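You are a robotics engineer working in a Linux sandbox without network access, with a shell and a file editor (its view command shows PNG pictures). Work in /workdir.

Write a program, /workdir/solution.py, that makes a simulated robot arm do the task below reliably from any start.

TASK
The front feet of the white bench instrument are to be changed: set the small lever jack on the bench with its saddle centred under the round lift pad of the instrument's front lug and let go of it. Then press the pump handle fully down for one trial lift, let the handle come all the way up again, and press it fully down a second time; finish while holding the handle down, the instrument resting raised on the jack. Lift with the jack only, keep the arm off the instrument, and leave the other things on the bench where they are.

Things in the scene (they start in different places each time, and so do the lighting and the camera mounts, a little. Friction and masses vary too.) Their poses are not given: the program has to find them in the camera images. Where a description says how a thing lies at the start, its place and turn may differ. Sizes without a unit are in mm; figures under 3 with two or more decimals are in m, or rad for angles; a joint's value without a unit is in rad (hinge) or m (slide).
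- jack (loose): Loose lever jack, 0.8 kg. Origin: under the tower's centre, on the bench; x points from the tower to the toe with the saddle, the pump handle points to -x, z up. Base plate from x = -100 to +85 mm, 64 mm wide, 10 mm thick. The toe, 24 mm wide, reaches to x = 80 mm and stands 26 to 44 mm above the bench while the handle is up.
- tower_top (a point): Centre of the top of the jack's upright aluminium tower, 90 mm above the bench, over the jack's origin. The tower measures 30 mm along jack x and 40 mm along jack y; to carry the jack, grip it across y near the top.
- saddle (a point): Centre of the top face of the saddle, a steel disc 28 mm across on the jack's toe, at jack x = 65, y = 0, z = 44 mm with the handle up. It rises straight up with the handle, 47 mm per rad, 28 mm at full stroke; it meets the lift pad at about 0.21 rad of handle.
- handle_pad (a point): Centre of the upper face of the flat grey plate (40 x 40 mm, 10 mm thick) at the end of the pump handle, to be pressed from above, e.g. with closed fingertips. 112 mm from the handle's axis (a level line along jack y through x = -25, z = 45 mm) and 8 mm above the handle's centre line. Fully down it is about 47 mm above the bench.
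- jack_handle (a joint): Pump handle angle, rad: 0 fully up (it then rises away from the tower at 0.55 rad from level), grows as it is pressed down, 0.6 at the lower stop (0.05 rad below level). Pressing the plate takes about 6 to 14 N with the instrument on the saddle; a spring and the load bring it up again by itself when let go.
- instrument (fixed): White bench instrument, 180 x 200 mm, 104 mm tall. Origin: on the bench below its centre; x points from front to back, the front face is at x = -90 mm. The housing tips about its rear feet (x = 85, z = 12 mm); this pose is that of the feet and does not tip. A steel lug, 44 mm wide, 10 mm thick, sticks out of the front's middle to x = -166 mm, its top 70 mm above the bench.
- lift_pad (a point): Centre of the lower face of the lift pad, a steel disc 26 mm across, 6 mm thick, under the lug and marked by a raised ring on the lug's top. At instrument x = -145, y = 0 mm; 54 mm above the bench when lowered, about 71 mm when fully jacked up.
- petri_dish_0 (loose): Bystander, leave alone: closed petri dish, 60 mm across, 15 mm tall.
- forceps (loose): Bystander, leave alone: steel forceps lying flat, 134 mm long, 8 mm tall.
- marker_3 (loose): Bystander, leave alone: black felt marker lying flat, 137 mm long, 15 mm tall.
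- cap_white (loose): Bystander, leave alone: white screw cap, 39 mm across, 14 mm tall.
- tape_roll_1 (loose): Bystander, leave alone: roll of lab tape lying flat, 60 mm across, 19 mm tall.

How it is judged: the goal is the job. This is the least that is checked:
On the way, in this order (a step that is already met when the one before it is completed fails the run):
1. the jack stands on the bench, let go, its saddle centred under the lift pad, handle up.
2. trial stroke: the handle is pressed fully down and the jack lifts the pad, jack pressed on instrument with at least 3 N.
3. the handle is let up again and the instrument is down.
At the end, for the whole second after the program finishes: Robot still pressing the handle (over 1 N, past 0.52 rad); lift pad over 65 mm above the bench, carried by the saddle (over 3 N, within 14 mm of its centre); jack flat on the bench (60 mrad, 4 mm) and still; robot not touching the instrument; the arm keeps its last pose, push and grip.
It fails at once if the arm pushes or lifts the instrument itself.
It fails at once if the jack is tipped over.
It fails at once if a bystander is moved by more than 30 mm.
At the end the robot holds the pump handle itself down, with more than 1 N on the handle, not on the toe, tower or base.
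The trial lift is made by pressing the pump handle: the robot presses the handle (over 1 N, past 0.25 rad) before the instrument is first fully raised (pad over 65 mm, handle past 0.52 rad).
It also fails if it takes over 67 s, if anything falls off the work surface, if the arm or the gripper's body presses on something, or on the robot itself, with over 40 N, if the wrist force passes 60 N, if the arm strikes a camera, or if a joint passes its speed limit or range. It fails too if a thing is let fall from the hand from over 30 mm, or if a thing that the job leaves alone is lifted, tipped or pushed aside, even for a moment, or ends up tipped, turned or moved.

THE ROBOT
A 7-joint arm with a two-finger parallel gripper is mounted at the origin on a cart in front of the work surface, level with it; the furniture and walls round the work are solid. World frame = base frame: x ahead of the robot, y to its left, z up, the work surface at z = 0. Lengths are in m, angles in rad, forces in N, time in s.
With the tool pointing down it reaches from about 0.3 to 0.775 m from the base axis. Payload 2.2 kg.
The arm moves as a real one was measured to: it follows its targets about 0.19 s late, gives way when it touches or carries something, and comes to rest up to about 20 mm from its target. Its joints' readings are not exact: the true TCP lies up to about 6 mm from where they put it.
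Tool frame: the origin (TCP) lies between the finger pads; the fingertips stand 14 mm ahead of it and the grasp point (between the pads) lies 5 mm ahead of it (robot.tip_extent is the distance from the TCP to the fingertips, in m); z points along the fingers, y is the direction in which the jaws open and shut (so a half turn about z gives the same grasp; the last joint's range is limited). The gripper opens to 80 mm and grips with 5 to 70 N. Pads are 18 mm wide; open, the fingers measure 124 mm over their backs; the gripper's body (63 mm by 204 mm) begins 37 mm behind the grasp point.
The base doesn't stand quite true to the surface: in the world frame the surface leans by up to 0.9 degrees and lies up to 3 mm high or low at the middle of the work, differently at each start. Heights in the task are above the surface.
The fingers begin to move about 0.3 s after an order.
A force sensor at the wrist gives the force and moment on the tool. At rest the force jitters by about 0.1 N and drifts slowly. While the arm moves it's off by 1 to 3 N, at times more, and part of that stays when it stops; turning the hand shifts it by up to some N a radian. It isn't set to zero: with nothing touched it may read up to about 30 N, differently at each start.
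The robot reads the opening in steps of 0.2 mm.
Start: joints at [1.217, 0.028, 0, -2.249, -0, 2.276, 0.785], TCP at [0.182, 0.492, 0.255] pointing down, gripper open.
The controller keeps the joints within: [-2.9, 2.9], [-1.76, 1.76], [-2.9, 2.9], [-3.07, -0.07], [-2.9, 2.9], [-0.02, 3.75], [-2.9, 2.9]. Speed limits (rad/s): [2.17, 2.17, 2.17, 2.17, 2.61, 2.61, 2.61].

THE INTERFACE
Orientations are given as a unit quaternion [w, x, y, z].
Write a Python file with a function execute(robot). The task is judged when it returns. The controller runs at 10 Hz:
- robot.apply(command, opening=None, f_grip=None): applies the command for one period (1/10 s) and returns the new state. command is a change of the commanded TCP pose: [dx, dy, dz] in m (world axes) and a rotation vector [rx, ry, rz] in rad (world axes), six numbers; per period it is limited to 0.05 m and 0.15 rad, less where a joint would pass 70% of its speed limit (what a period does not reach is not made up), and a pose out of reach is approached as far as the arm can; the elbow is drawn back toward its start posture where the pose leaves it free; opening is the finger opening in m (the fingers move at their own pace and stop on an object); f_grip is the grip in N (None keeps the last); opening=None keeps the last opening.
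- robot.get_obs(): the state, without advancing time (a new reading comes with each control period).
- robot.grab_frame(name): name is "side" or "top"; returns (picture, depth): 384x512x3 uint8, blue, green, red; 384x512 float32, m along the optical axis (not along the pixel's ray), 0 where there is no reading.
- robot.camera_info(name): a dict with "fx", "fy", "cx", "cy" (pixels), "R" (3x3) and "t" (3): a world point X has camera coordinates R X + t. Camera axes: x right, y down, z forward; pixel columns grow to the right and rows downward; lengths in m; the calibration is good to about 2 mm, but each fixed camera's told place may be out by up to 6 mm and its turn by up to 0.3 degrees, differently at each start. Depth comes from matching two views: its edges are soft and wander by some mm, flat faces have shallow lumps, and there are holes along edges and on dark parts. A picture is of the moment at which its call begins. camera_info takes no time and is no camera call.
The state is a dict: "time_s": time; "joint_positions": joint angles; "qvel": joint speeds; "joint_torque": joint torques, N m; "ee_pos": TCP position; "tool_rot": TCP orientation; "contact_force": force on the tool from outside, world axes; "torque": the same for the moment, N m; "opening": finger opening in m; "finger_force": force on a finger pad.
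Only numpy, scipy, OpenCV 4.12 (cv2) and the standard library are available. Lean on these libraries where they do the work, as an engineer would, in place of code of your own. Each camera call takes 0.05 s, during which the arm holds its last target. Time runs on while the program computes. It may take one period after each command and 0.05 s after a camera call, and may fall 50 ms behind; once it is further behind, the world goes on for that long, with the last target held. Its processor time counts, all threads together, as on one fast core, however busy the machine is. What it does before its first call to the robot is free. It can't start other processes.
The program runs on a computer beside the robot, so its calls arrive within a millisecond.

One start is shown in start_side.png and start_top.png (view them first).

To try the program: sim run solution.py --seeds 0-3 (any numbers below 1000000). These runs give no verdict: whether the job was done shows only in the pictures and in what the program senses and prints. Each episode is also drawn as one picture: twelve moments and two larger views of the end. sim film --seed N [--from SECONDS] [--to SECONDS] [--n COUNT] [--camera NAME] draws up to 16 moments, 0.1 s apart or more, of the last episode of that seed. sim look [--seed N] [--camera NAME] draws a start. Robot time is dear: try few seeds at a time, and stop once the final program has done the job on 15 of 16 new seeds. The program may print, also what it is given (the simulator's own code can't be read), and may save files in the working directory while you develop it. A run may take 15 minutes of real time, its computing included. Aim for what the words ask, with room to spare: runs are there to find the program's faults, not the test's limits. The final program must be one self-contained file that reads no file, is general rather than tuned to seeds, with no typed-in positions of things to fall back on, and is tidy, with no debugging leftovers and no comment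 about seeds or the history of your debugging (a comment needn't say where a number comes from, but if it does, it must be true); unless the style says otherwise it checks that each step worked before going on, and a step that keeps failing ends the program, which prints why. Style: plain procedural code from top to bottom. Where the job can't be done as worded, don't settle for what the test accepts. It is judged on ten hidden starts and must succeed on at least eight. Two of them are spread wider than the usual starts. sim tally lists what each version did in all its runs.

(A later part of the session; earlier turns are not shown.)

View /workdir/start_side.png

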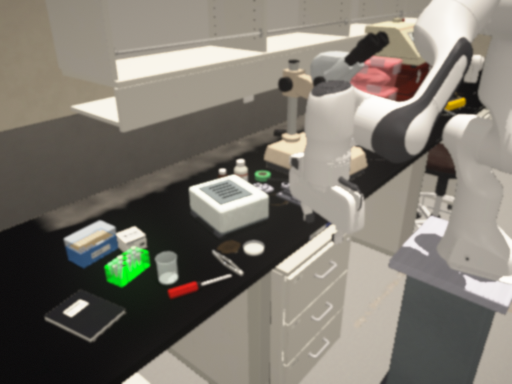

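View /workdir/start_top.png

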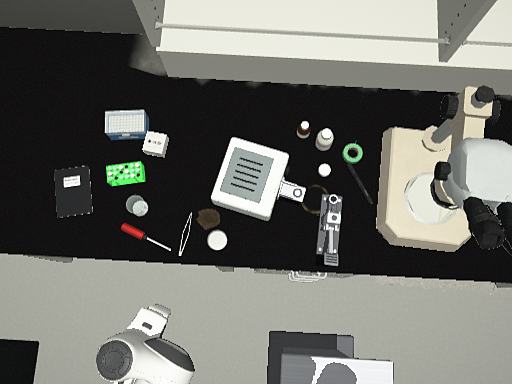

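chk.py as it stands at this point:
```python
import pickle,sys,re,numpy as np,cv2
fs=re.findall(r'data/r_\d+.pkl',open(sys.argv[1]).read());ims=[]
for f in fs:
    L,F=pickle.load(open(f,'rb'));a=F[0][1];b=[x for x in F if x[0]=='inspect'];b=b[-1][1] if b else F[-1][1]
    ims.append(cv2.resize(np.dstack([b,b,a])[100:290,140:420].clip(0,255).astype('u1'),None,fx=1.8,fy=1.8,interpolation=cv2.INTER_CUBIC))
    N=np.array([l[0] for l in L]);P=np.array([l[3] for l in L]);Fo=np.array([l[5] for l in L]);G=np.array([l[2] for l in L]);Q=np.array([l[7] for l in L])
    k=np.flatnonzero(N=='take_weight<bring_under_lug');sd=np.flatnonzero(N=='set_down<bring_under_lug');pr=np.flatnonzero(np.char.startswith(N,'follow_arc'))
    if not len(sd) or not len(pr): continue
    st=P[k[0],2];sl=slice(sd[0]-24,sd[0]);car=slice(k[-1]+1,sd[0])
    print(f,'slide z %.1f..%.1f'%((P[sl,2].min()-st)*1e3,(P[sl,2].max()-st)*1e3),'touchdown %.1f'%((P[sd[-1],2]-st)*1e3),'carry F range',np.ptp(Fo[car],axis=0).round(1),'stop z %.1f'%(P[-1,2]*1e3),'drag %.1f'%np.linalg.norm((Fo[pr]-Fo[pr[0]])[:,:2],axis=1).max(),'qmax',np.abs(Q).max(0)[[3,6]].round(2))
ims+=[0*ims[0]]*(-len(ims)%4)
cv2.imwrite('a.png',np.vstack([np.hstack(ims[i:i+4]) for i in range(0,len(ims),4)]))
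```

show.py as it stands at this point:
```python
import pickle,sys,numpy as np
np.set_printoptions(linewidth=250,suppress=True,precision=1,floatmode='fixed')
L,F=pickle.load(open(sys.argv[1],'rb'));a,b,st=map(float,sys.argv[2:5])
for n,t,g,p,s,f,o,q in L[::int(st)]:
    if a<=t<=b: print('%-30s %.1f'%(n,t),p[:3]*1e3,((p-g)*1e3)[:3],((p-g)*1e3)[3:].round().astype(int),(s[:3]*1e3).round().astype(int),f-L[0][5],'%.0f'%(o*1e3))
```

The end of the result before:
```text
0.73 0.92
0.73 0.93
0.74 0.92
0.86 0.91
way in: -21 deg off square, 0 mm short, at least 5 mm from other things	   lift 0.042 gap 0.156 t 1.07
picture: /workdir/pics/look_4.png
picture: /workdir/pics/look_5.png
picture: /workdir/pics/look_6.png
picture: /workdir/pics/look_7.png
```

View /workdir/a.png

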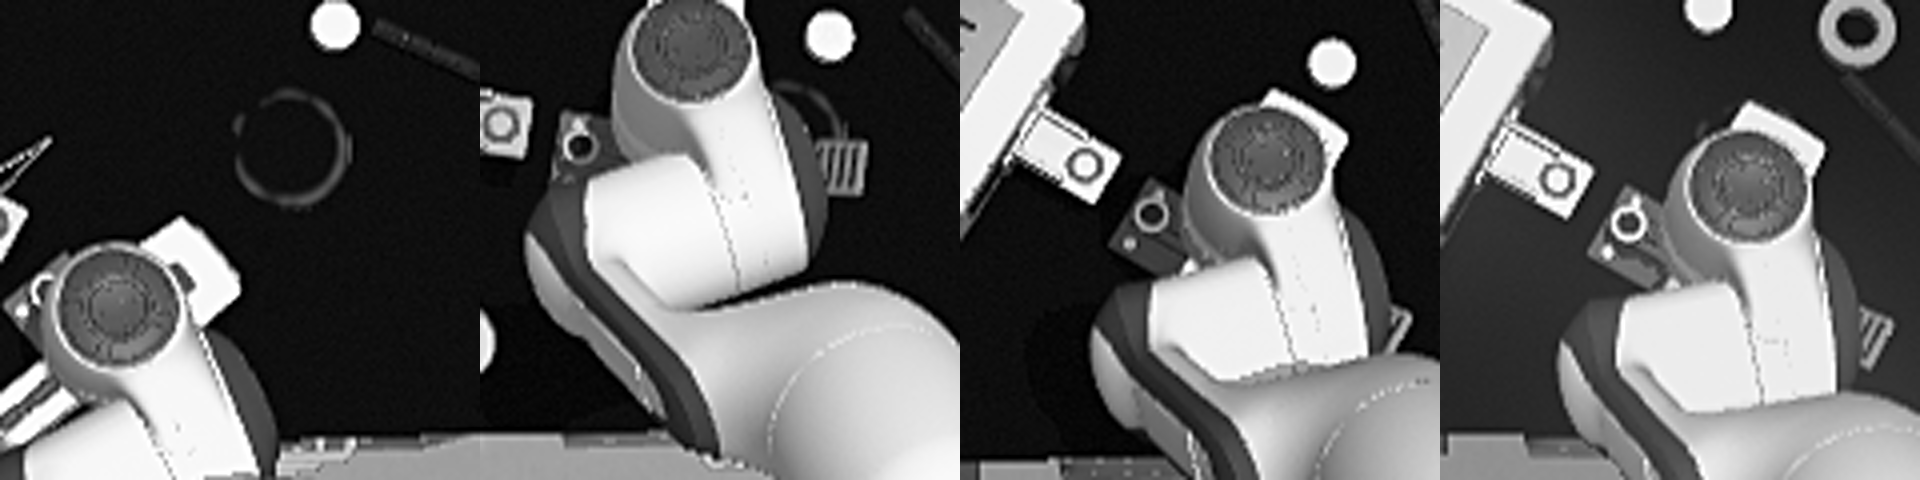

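```bash
cd /workdir; cat solution.py wrap.py > dev.py; cp dev.py dev_retry.py; cat >> dev_retry.py <<'E'
_sfh=saddle_from_hand;_N=[]
def saddle_from_hand(*a):
    _N.append(1);return _sfh(*a)+(np.array([.006,.004]) if len(_N)==1 else 0)
E
python3 - <<'E'
import cv2,numpy as np
cv2.imwrite('b.png',np.hstack([cv2.resize(cv2.imread('pics/look_%d.png'%k),(512,384)) for k in (4,5,6,7)]))
E
```

View /workdir/b.png

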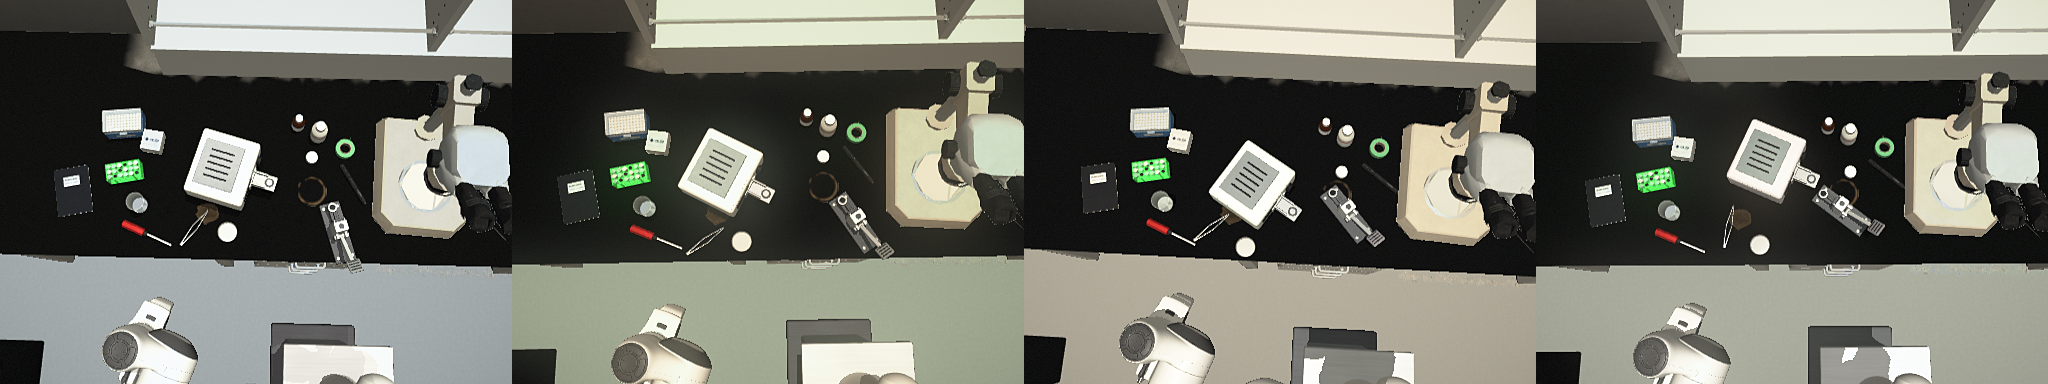

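```bash
cd /workdir; sim run dev_retry.py --seeds 18-19 > o2.txt; cat o2.txt; python3 chk.py o2.txt; python3 show.py $(grep -o 'data/r_.*pkl' o2.txt | tail -1) 6 45 3
```

```text
seed 18: ran (60.83 s, 0.78 s of it while the program computed)
  peaks (forces smoothed over 0.04 s; joint_speed as a share of its limit): {'wrist_N': 18.87, 'joint_speed': 0.31}
  printed:
      1.0 jack at [0.556 0.06  0.702] (fit 0.82), instrument at [0.614 0.344 1.011] (fit 0.93)
      1.0 way in: 0 deg off square, 0 mm short, at least 15 mm from other things
      4.5 the camera sees the wrist [-1.3  4.8 -3.8] mm from its reading (fit 0.80)
      7.4 the fingers shut to 39.6 mm
     13.2 the saddle is [-0.3  0.4] mm from its place in the hand (fit 0.86)
     21.1 saddle 7.0 mm from the pad's centre (fit 0.85), handle -2.4 mm low, pad -0.0 mm up
     23.3 the camera sees the wrist [ 1.8 -1.3 -0.2] mm from its reading (fit 0.90)
     26.4 the fingers shut to 39.8 mm
     31.2 the saddle is [-2.7  1.5] mm from its place in the hand (fit 0.87)
     39.3 saddle 0.5 mm from the pad's centre (fit 0.84), handle -1.5 mm low, pad -0.3 mm up
     46.4 handle at about 0.59 rad under 18.0 N, pad 17.5 mm up
     52.4 saddle 2.5 mm from the pad's centre (fit 0.85), handle -1.6 mm low, pad -0.8 mm up
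     59.5 handle at about 0.59 rad under 18.5 N, pad 17.2 mm up
     59.5 Done: holding the handle down, with the instrument raised on the jack.
     59.5 data/r_5243139746.pkl
seed 19: ran (62.43 s, 0.78 s of it while the program computed)
  peaks (forces smoothed over 0.04 s; joint_speed as a share of its limit): {'wrist_N': 16.27, 'joint_speed': 0.43}
  printed:
      1.0 jack at [0.563 0.101 0.904] (fit 0.82), instrument at [0.701 0.322 1.16 ] (fit 0.92)
      1.0 way in: 0 deg off square, 0 mm short, at least 15 mm from other things
      4.4 the camera sees the wrist [ 1.5  6.2 -5.2] mm from its reading (fit 0.88)
      7.4 the fingers shut to 39.6 mm
     13.0 the saddle is [-0.9  3.3] mm from its place in the hand (fit 0.76)
     21.1 saddle 6.9 mm from the pad's centre (fit 0.82), handle -0.8 mm low, pad 0.3 mm up
     23.8 the camera sees the wrist [ 0.5  0.2 -0.5] mm from its reading (fit 0.89)
     26.8 the fingers shut to 39.6 mm
     31.3 the saddle is [-1.5  1.4] mm from its place in the hand (fit 0.77)
     39.6 saddle 0.6 mm from the pad's centre (fit 0.81), handle -1.4 mm low, pad -0.1 mm up
     47.2 handle at about 0.58 rad under 16.3 N, pad 18.5 mm up
     53.6 saddle 1.0 mm from the pad's centre (fit 0.81), handle 0.2 mm low, pad 0.7 mm up
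     61.1 handle at about 0.58 rad under 16.3 N, pad 17.9 mm up
     61.1 Done: holding the handle down, with the instrument raised on the jack.
     61.1 data/r_5246977708.pkl
seed 18 drawn, picture: /workdir/pics/film_50_18.png
seed 19 drawn, picture: /workdir/pics/film_50_19.png
2 run
settle<grip_tower              6.3 [561.4 100.4  79.2] [-2.1 -0.8  0.2] [-1  2  8] [-2  1 -1] [ 0.1  0.1 -0.2] 80
work_fingers<grip_tower        6.6 [561.8 100.2  79.1] [-1.7 -0.9  0.1] [ 1  1 11] [-3  1  0] [-0.0 -0.0  0.6] 80
work_fingers<grip_tower        6.9 [561.9 100.1  79.0] [-1.5 -1.1 -0.0] [ 1  1 13] [-3  1  0] [-0.3  0.0  0.1] 74
work_fingers<grip_tower        7.2 [562.0 100.1  78.9] [-1.5 -1.1 -0.1] [1 0 7] [-3  1  0] [-0.1 -0.0  0.2] 44
take_weight<bring_under_lug    7.5 [562.4  99.6  79.0] [-1.1 -1.5 -2.0] [ 0 -1  5] [-3  0  0] [-2.4 -0.6  4.5] 40
take_weight<bring_under_lug    7.8 [562.5  99.7  79.1] [-1.0 -1.5 -7.9] [-1 -1  4] [-4  0  0] [-1.8 -1.1  0.9] 40
take_weight<bring_under_lug    8.1 [562.7  99.9  79.2] [ -0.7  -1.3 -13.8] [-1 -2  0] [-4 -1  0] [-0.7 -1.0 -3.0] 40
take_weight<bring_under_lug    8.4 [562.8 101.3  79.3] [ -0.7   0.1 -18.7] [-1 -2 -2] [-5 -1  0] [-0.2  0.0 -6.7] 40
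take_weight<bring_under_lug    8.7 [563.3 102.5  79.7] [ -0.2   1.3 -21.3] [ 0 -3 -1] [-5  0  0] [-0.1 -0.2 -6.8] 40
move<bring_under_lug           9.0 [564.8 101.3  80.9] [2.2 2.1 0.2] [ 1 -6 -1] [ -4   0 -22] [-0.3  0.1 -7.2] 40
move<bring_under_lug           9.3 [565.7  97.3  81.5] [ 5.4  3.5 -0.5] [ 0 -7 -5] [ -2   0 -21] [-0.5 -0.1 -7.2] 40
move<bring_under_lug           9.6 [565.5  94.5  83.7] [  5.3   0.7 -10.7] [ 0 -3 -6] [  1   0 -21] [-0.1 -0.1 -7.6] 40
move<bring_under_lug           9.9 [565.2  95.6 100.4] [  5.0   1.8 -14.5] [ 1  1 -2] [  4   1 -21] [-0.2  0.2 -6.7] 40
settle<bring_under_lug         10.2 [562.5  94.5 120.4] [ 2.2  0.7 -0.6] [ 2 -1  0] [  6   2 -19] [-0.4 -0.1 -6.1] 40
move<bring_under_lug           10.5 [558.3  93.5 121.4] [-3.8  0.7  0.5] [  1   3 -12] [  5   2 -19] [-0.4 -0.0 -7.3] 40
move<bring_under_lug           10.8 [559.2  90.4 121.8] [-21.0   8.1   0.8] [  -3    1 -112] [  1   2 -19] [-0.6  0.6 -7.7] 40
move<bring_under_lug           11.1 [575.6  77.3 128.1] [-17.4   2.6   7.1] [  1  -5 -77] [ -4   0 -15] [-0.0 -0.6 -6.1] 40
settle<bring_under_lug         11.4 [589.2  73.9 122.4] [-3.9 -0.9  1.4] [  1  -3 -23] [ -7   0 -13] [-0.1  0.1 -7.1] 40
move<bring_under_lug           11.7 [592.3  76.8 118.6] [-0.8  2.0  1.0] [ 1  1 -6] [ -7   1 -15] [-0.1  0.1 -7.3] 40
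move<bring_under_lug           12.0 [591.8  76.1 115.1] [-1.3  1.3 11.0] [ 0  6 -2] [ -8   2 -15] [-0.7 -0.1 -7.0] 40
move<bring_under_lug           12.3 [589.0  75.0 101.3] [-4.1  0.2 12.2] [-2 25  0] [-10   2 -14] [-0.4 -0.1 -7.5] 40
move<bring_under_lug           12.6 [591.3  75.0  86.9] [-1.8  0.2  4.9] [-1 15  0] [-11   2 -14] [ 0.0  0.0 -7.3] 40
settle<bring_under_lug         12.9 [593.1  75.1  82.2] [-0.0  0.3  0.2] [-1  8  0] [-11   2 -14] [-0.5 -0.1 -7.1] 40
move<bring_under_lug           13.3 [594.2  75.2  82.8] [-0.3 -3.1  0.8] [0 3 0] [-11   2 -13] [-0.4  0.0 -7.0] 40
move<bring_under_lug           13.6 [595.4  77.1  83.3] [ -2.6 -10.1   1.3] [1 1 3] [-11   0 -12] [-0.5 -0.3 -7.3] 40
move<bring_under_lug           13.9 [599.4  88.0  82.8] [ -3.1 -10.6   0.8] [ 3 -5 20] [-10  -1 -12] [-0.3 -0.0 -7.4] 40
move<bring_under_lug           14.2 [604.7 101.9  81.4] [-2.3 -8.2 -0.6] [  5 -12  18] [-10  -1 -12] [-0.1  0.2 -7.2] 40
move<bring_under_lug           14.5 [610.1 113.1  81.3] [-0.5 -5.8 -0.7] [  6 -19   8] [ -9   0 -13] [-0.1  0.1 -6.2] 40
move<bring_under_lug           14.8 [612.0 120.3  80.9] [ 0.1 -2.2 -1.1] [  5 -10   3] [ -8   0 -13] [-0.4  0.1 -6.8] 40
settle<bring_under_lug         15.1 [612.7 122.2  80.9] [ 0.7 -0.3 -1.1] [ 4 -4  1] [ -8   0 -14] [-0.1 -0.1 -7.0] 40
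settle<bring_under_lug         15.4 [612.7 122.2  81.2] [ 0.7 -0.3 -0.8] [ 2 -2  0] [ -7  -1 -14] [-0.2  0.0 -6.9] 40
set_down<bring_under_lug       15.7 [612.4 122.6  81.2] [0.5 0.1 0.4] [ 2 -1  0] [ -7  -1 -15] [-0.1  0.1 -6.8] 40
set_down<bring_under_lug       16.0 [612.0 122.7  80.3] [0.1 0.2 3.1] [1 1 0] [ -7   0 -15] [-0.1 -0.3 -7.0] 40
set_down<bring_under_lug       16.3 [611.8 122.7  79.6] [-0.2  0.2  6.0] [0 2 0] [ -7   0 -15] [-0.9 -0.0 -4.7] 40
set_down<bring_under_lug       16.6 [611.7 122.7  79.5] [-0.2  0.2  9.5] [0 2 0] [ -7   0 -15] [-1.4  0.2 -3.0] 40
set_down<bring_under_lug       16.9 [611.7 122.7  79.4] [-0.2  0.2 13.1] [0 2 0] [ -7   0 -15] [-1.7  0.1 -0.7] 40
work_fingers<let_go            17.2 [611.7 122.7  79.4] [-0.2  0.2 13.1] [0 2 0] [ -7   0 -15] [-2.2 -0.1 -0.3] 40
work_fingers<let_go            17.5 [614.1 122.9  81.1] [ 2.2  0.4 14.7] [ 1 -3 -1] [ -7   0 -15] [-0.5  0.1  0.1] 65
work_fingers<let_go            17.8 [614.3 122.9  81.1] [ 2.3  0.4 14.7] [ 1 -3 -1] [ -7   0 -15] [-0.2 -0.1  0.0] 80
move<let_go                    18.1 [614.6 123.0  81.1] [ 0.3  0.1 -5.8] [ 1 -3 -1] [-5  0  0] [-0.3 -0.0 -0.2] 80
move<let_go                    18.4 [619.2 123.9  86.4] [  4.9   0.9 -25.6] [  2 -11  -1] [-2  1 -3] [ 0.1  0.2 -0.7] 80
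move<let_go                    18.7 [620.8 124.4 115.5] [  6.5   1.4 -28.5] [ 1 -4  0] [ 2  2 -6] [ 0.0  0.0 -0.2] 80
move<let_go                    19.0 [620.7 124.5 154.3] [  6.4   1.5 -14.7] [ 0 -3  0] [ 5  3 -4] [0.1 0.5 0.6] 80
move<inspect                   19.3 [618.4 123.9 172.0] [ 8.3 -1.1 -3.5] [ 0 -3  0] [ 8  3 -4] [0.3 0.1 0.3] 80
move<inspect                   19.6 [598.8 130.2 171.2] [ 43.2 -20.3 -10.0] [-5 17  0] [ 7  4 -7] [ 1.4 -0.1 -0.6] 80
move<inspect                   19.9 [533.4 169.2 181.5] [ 69.5 -24.4  -9.2] [-10  31  -1] [ 7  8 -8] [ 1.0 -0.9  0.7] 80
move<inspect                   20.2 [433.7 216.4 196.4] [ 67.0 -22.9  -4.5] [-14  19   6] [ 4 15 -7] [1.4 0.2 0.3] 80
move<inspect                   20.5 [339.0 249.4 206.8] [ 42.7 -23.0  -1.5] [-22   3  10] [-1 16 -4] [-0.4  0.9  0.4] 80
settle<inspect                 20.8 [287.7 265.9 212.8] [  7.7 -14.1   2.8] [-12 -11   5] [-2 10 -2] [-1.3  0.6  0.0] 80
move<grip_tower                21.2 [281.5 269.9 213.5] [-1.5 -8.8  3.8] [ -4 -15   0] [0 4 0] [-0.1  0.0  0.2] 80
move<grip_tower                21.5 [288.6 266.1 212.1] [-33.2   5.5   6.5] [  8 -14 -22] [-1 -2  2] [-1.4  0.1 -0.2] 80
move<grip_tower                21.8 [333.4 249.1 208.6] [-57.9  21.0  10.3] [ 17  -7 -22] [-4 -4  4] [-0.9 -0.1  0.0] 80
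move<grip_tower                22.1 [412.3 216.2 199.8] [-60.9  26.2  10.2] [ 15  -4 -12] [-3 -6  7] [ 0.0 -0.1 -0.8] 80
move<grip_tower                22.4 [495.7 180.5 185.9] [-53.1  25.7   4.3] [  7 -19  -4] [-2 -6  6] [-0.1 -1.4  0.1] 80
move<grip_tower                22.7 [563.5 148.4 175.7] [-36.5  17.4  -0.5] [-12 -12   3] [-1 -6  3] [ 0.7 -0.6 -0.7] 80
settle<grip_tower              23.0 [603.7 130.5 171.2] [-7.6  4.8 -3.8] [-13  -3   1] [-2 -5  1] [ 0.6 -0.5  0.0] 80
settle<grip_tower              23.3 [611.5 129.1 171.3] [ 0.2  3.4 -3.7] [-10   0   1] [-2 -3 -2] [-0.0  0.1  0.4] 80
settle<grip_tower              23.6 [612.7 128.1 172.4] [ 1.3  2.5 -2.6] [-5  0  1] [-2 -1 -3] [-0.1 -0.2 -0.2] 80
move<grip_tower                24.0 [613.5 126.6 171.8] [1.8 0.8 8.3] [-1  1  0] [-1 -1 -5] [ 0.0 -0.1 -0.1] 80
move<grip_tower                24.3 [610.1 126.5 158.9] [-1.3  0.8 28.9] [-3 21  1] [-1  0 -3] [ 0.2 -0.2 -0.4] 80
move<grip_tower                24.6 [610.9 125.8 125.3] [-0.5  0.1  7.2] [-3 20  1] [-2  0 -2] [-0.2  0.3 -0.8] 80
move<grip_tower                24.9 [612.7 126.1 115.8] [1.4 0.4 8.8] [ 0 10  1] [-1  0 -2] [0.1 0.2 0.3] 80
move<grip_tower                25.2 [612.0 126.1 105.7] [ 0.7  0.4 14.7] [2 2 0] [ 0  0 -1] [ 0.4 -0.2  0.2] 80
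move<grip_tower                25.5 [610.3 125.7  87.1] [-1.0  0.1  7.2] [2 2 0] [-1  0 -1] [-0.6 -0.1 -0.2] 80
settle<grip_tower              25.8 [609.6 125.6  79.3] [-1.8 -0.1  0.3] [3 3 0] [-2  0 -1] [-0.2 -0.0 -0.0] 80
work_fingers<grip_tower        26.1 [609.8 125.7  79.5] [-1.5  0.1  0.5] [ 4  1 -1] [-2  0 -1] [-0.1 -0.2  0.3] 80
work_fingers<grip_tower        26.4 [609.9 125.9  79.5] [-1.4  0.2  0.5] [4 1 0] [-2  0 -1] [ 0.1 -0.1  0.1] 64
work_fingers<grip_tower        26.7 [610.5 125.7  79.6] [-0.8  0.0  0.6] [ 5 -2 -1] [-2  0 -1] [-0.9 -0.1  0.4] 40
take_weight<bring_under_lug    27.0 [610.5 125.7  79.6] [-0.8  0.0 -3.4] [ 5 -2 -1] [-3  0 -1] [-0.9 -0.4  0.7] 40
take_weight<bring_under_lug    27.3 [610.5 125.7  79.7] [-0.8  0.1 -9.3] [ 4 -2  1] [-3  0 -1] [-0.4 -0.4 -0.5] 40
take_weight<bring_under_lug    27.6 [610.6 125.9  79.8] [ -0.7   0.2 -15.2] [ 3 -2  4] [-4  0 -1] [-0.8 -0.0 -3.0] 40
take_weight<bring_under_lug    27.9 [610.8 126.0  79.9] [ -0.5   0.3 -20.1] [ 2 -3  6] [-4  1 -1] [-0.2 -0.1 -6.3] 40
take_weight<bring_under_lug    28.2 [611.4 126.0  80.4] [  0.0   0.4 -22.6] [ 1 -4  7] [-4  1 -1] [-0.3 -0.1 -6.9] 40
move<bring_under_lug           28.5 [612.6 125.8  82.1] [2.1 2.7 1.1] [ 2 -7  6] [ -3   1 -23] [ 0.2  0.2 -6.8] 40
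move<bring_under_lug           28.8 [613.0 120.5  82.2] [8.0 9.7 0.8] [ 1 -5 -2] [ -1   1 -22] [-0.3 -0.0 -7.0] 40
move<bring_under_lug           29.1 [608.9 106.6  81.2] [10.8 11.5 -0.8] [ -3   4 -17] [  2   1 -23] [ 0.3  0.3 -7.2] 40
move<bring_under_lug           29.4 [597.6  90.5  82.9] [4.9 7.7 0.3] [ -5  19 -11] [  3   0 -22] [-0.3 -0.3 -7.0] 40
move<bring_under_lug           29.7 [590.7  81.1  85.1] [-0.9  2.1  2.5] [-4 18 -6] [  2   0 -21] [-0.4 -0.5 -6.7] 40
move<bring_under_lug           30.0 [590.2  79.1  84.2] [-2.9  4.3  1.6] [-2  8 -3] [  1   1 -20] [-0.1 -0.2 -7.3] 40
settle<bring_under_lug         30.3 [591.5  75.0  84.5] [-1.6  0.2  1.9] [-1  3 -1] [  0   1 -19] [-0.2 -0.2 -7.2] 40
settle<bring_under_lug         30.6 [591.7  75.4  84.6] [-1.3  0.6  1.9] [0 1 0] [  0   1 -18] [-0.1  0.3 -7.0] 40
settle<bring_under_lug         30.9 [591.8  75.3  84.5] [-1.3  0.5  1.9] [1 0 0] [ -1   2 -17] [-0.3 -0.0 -6.9] 40
settle<bring_under_lug         31.2 [592.0  74.8  84.6] [-1.1 -0.0  1.9] [ 1  0 -1] [ -2   2 -15] [-0.1 -0.1 -7.1] 40
move<bring_under_lug           31.6 [591.9  75.3  84.6] [-2.7 -2.7  1.9] [1 0 1] [ -3   2 -14] [ 0.0 -0.2 -7.0] 40
move<bring_under_lug           31.9 [591.5  79.0  84.5] [-7.1 -7.3  1.9] [3 0 7] [ -5   1 -13] [ 0.1  0.2 -7.0] 40
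move<bring_under_lug           32.2 [594.1  86.3  84.4] [ -9.8 -11.3   1.8] [ 7 -3 18] [ -8   0 -12] [-0.3 -0.5 -6.8] 40
move<bring_under_lug           32.5 [604.1  99.9  82.9] [-5.5 -9.6  0.2] [  7 -16  16] [ -9  -1 -12] [-0.4 -0.2 -6.9] 40
move<bring_under_lug           32.8 [612.0 113.4  81.0] [-2.6 -6.6 -1.6] [  6 -19   8] [ -9   0 -13] [-0.6 -0.1 -6.5] 40
move<bring_under_lug           33.1 [616.5 121.8  81.7] [-1.4 -5.0 -0.9] [ 4 -9  3] [ -8   0 -13] [-0.2  0.2 -7.3] 40
settle<bring_under_lug         33.4 [618.9 126.9  81.8] [ 0.3 -1.4 -0.8] [ 2 -4  1] [ -8  -1 -14] [-0.0  0.1 -7.2] 40
settle<bring_under_lug         33.7 [619.2 127.6  81.9] [ 0.6 -0.8 -0.8] [ 1 -2  0] [ -7  -1 -14] [-0.1 -0.2 -7.0] 40
settle<bring_under_lug         34.0 [619.1 127.8  82.0] [ 0.5 -0.5 -0.6] [ 1 -1  0] [ -7  -1 -15] [-0.2 -0.1 -6.9] 40
set_down<bring_under_lug       34.3 [618.8 128.3  81.6] [ 0.3 -0.1  2.6] [0 0 0] [ -7  -1 -15] [-0.3 -0.1 -6.7] 40
set_down<bring_under_lug       34.6 [618.3 128.3  80.0] [-0.3 -0.1  4.5] [0 2 0] [ -7  -2 -15] [-0.3 -0.2 -5.5] 40
set_down<bring_under_lug       34.9 [618.3 128.3  79.8] [-0.3 -0.1  8.0] [0 3 0] [ -7  -2 -15] [-0.9 -0.3 -3.7] 40
set_down<bring_under_lug       35.2 [618.3 128.3  79.8] [-0.3 -0.1 11.5] [0 3 0] [ -7  -2 -15] [-1.8 -0.2 -1.3] 40
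work_fingers<let_go            35.5 [618.3 128.3  79.8] [-0.3 -0.1 12.7] [0 3 0] [ -7  -2 -15] [-1.7 -0.3 -0.3] 40
work_fingers<let_go            35.8 [620.4 128.7  81.2] [ 1.8  0.3 14.1] [ 0 -2  0] [ -7  -2 -15] [0.1 0.1 0.1] 55
work_fingers<let_go            36.1 [621.1 128.8  81.8] [ 2.5  0.5 14.7] [ 0 -3  0] [ -7  -2 -15] [-0.3  0.0  0.2] 79
move<let_go                    36.4 [621.3 128.9  81.6] [ 0.1  0.0 -1.6] [ 0 -3  0] [-5 -1  0] [-0.0  0.0  0.2] 80
move<let_go                    36.7 [624.3 129.5  84.0] [  3.1   0.6 -18.6] [ 1 -9  0] [-3 -1 -1] [-0.5 -0.1 -0.2] 80
move<let_go                    37.0 [627.6 130.3 103.0] [  6.4   1.5 -30.7] [ 1 -8  0] [ 1  0 -6] [-0.2 -0.4  0.1] 80
move<let_go                    37.3 [627.6 130.8 143.1] [  6.5   2.0 -19.3] [ 1 -4  1] [ 4  1 -5] [-0.0  0.0  0.6] 80
move<let_go                    37.6 [626.2 130.8 169.0] [ 5.0  2.0 -6.0] [ 2 -3  1] [ 7  2 -4] [ 0.2 -0.2  0.5] 80
move<inspect                   37.9 [617.1 131.1 171.6] [ 31.4 -13.5  -7.1] [-1  6 -1] [ 8  3 -6] [ 0.3 -0.2  0.5] 80
move<inspect                   38.2 [565.8 158.5 176.5] [ 64.7 -23.5 -10.8] [-8 33 -3] [ 7  5 -9] [ 0.5 -0.8  0.1] 80
move<inspect                   38.5 [472.6 206.3 191.9] [ 72.5 -20.5  -5.8] [-8 24  2] [ 5 13 -7] [-0.3  0.0  0.4] 80
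move<inspect                   38.8 [369.3 241.4 203.9] [ 53.8 -22.8  -2.5] [-23   8  11] [ 1 16 -5] [-0.5 -0.3  0.8] 80
move<inspect                   39.1 [298.4 263.2 211.3] [ 18.4 -16.8   1.3] [-16  -7   7] [-2 13 -3] [-0.2 -0.6 -0.1] 80
settle<inspect                 39.4 [282.9 267.7 213.3] [  2.9 -12.3   3.3] [ -7 -16   2] [ 0  5 -1] [ 0.1 -0.2  0.0] 80
move<press_handle              39.9 [283.2 268.6 213.5] [-16.3   5.4   5.8] [  1 -14  -8] [0 0 1] [-0.3  0.4  0.6] 80
move<press_handle              40.2 [306.5 247.8 208.0] [-42.5  27.3   6.3] [ 15  -5 -27] [-2 -4  2] [-1.2 -0.4 -0.0] 54
move<press_handle              40.5 [363.7 202.5 202.5] [-50.9  38.6   8.6] [ 15  -2 -15] [-3 -6  4] [0.3 0.5 0.5] 24
move<press_handle              40.8 [431.6 147.1 194.1] [-50.9  41.6   8.4] [11 -1 -8] [-3 -8  5] [ 0.8  1.4 -0.1] 1
move<press_handle              41.1 [497.7  92.0 183.7] [-41.2  35.2   4.7] [ -7 -14   2] [-3 -8  5] [-0.4  0.4  0.4] 1
move<press_handle              41.4 [548.3  51.0 173.5] [-21.7  20.9  -1.7] [-10 -16   1] [-3 -7  3] [ 0.1 -0.3  0.1] 1
move<press_handle              41.7 [570.8  32.2 170.2] [-1.6  4.1 -1.2] [-12  -4  -1] [-3 -5  0] [0.1 0.0 0.0] 1
move<press_handle              42.0 [571.7  32.6 166.4] [-0.7  4.6  8.8] [-5  3  1] [-3 -2 -1] [-0.0  0.4  0.3] 1
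move<press_handle              42.3 [568.5  29.8 154.3] [-3.9  1.8 10.7] [-1 24  1] [-6 -1 -1] [-0.6  0.1  0.5] 1
settle<press_handle            42.6 [570.5  28.7 142.8] [-1.9  0.7  2.7] [ 0 17  0] [-7  0 -1] [-0.1 -0.2 -0.2] 1
follow_arc<press_handle        42.9 [572.4  28.9 140.6] [0.1 0.9 3.5] [3 8 0] [-7  0  0] [-0.2 -0.1 -0.2] 1
follow_arc<press_handle        43.2 [573.8  28.9 136.5] [1.4 0.8 8.4] [ 5  2 -1] [-7  0  0] [-0.2  0.2  0.4] 1
follow_arc<press_handle        43.5 [573.8  29.2 126.3] [1.4 1.2 7.2] [ 6  1 -1] [-7  0  0] [-0.4 -0.4  2.1] 1
follow_arc<press_handle        43.8 [574.2  28.4 121.1] [ 2.8  2.4 11.1] [ 7 -1 -3] [-7  0  0] [-0.9 -0.9  2.8] 1
follow_arc<press_handle        44.1 [573.6  25.4 112.8] [ 4.2  3.5 11.7] [ 5  1 -5] [-7  0  0] [-1.4 -0.5  3.1] 1
follow_arc<press_handle        44.4 [573.0  21.2 103.5] [ 6.0  3.6 11.5] [ 1  2 -5] [-7  0  0] [-2.3  0.2  5.0] 1
follow_arc<press_handle        44.7 [572.8  20.4 101.8] [ 9.2  4.2 18.7] [ 3 -4 -2] [-7  0  0] [-2.4  1.2  9.0] 1
follow_arc<press_handle        45.0 [571.8  18.8  96.8] [10.1  3.6 22.7] [  0 -10   0] [-7  0  0] [-1.6 -0.0  9.6] 1
Traceback (most recent call last):
  File "/workdir/chk.py", line 10, in <module>
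    print(f,'slide z %.1f..%.1f'%((P[sl,2].min()-st)*1e3,(P[sl,2].max()-st)*1e3),'touchdown %.1f'%((P[sd[-1],2]-st)*1e3),'carry F range',np.ptp(Fo[car],axis=0).round(1),'stop z %.1f'%(P[-1,2]*1e3),'drag %.1f'%np.linalg.norm((Fo[pr]-Fo[pr[0]])[:,:2],axis=1).max(),'qmax',np.abs(Q).max(0)[[3,6]].round(2))
                                                                                                                                         ~~~~~~^^^^^^^^^^^^^^^^
ValueError: zero-size array to reduction operation maximum which has no identity
```

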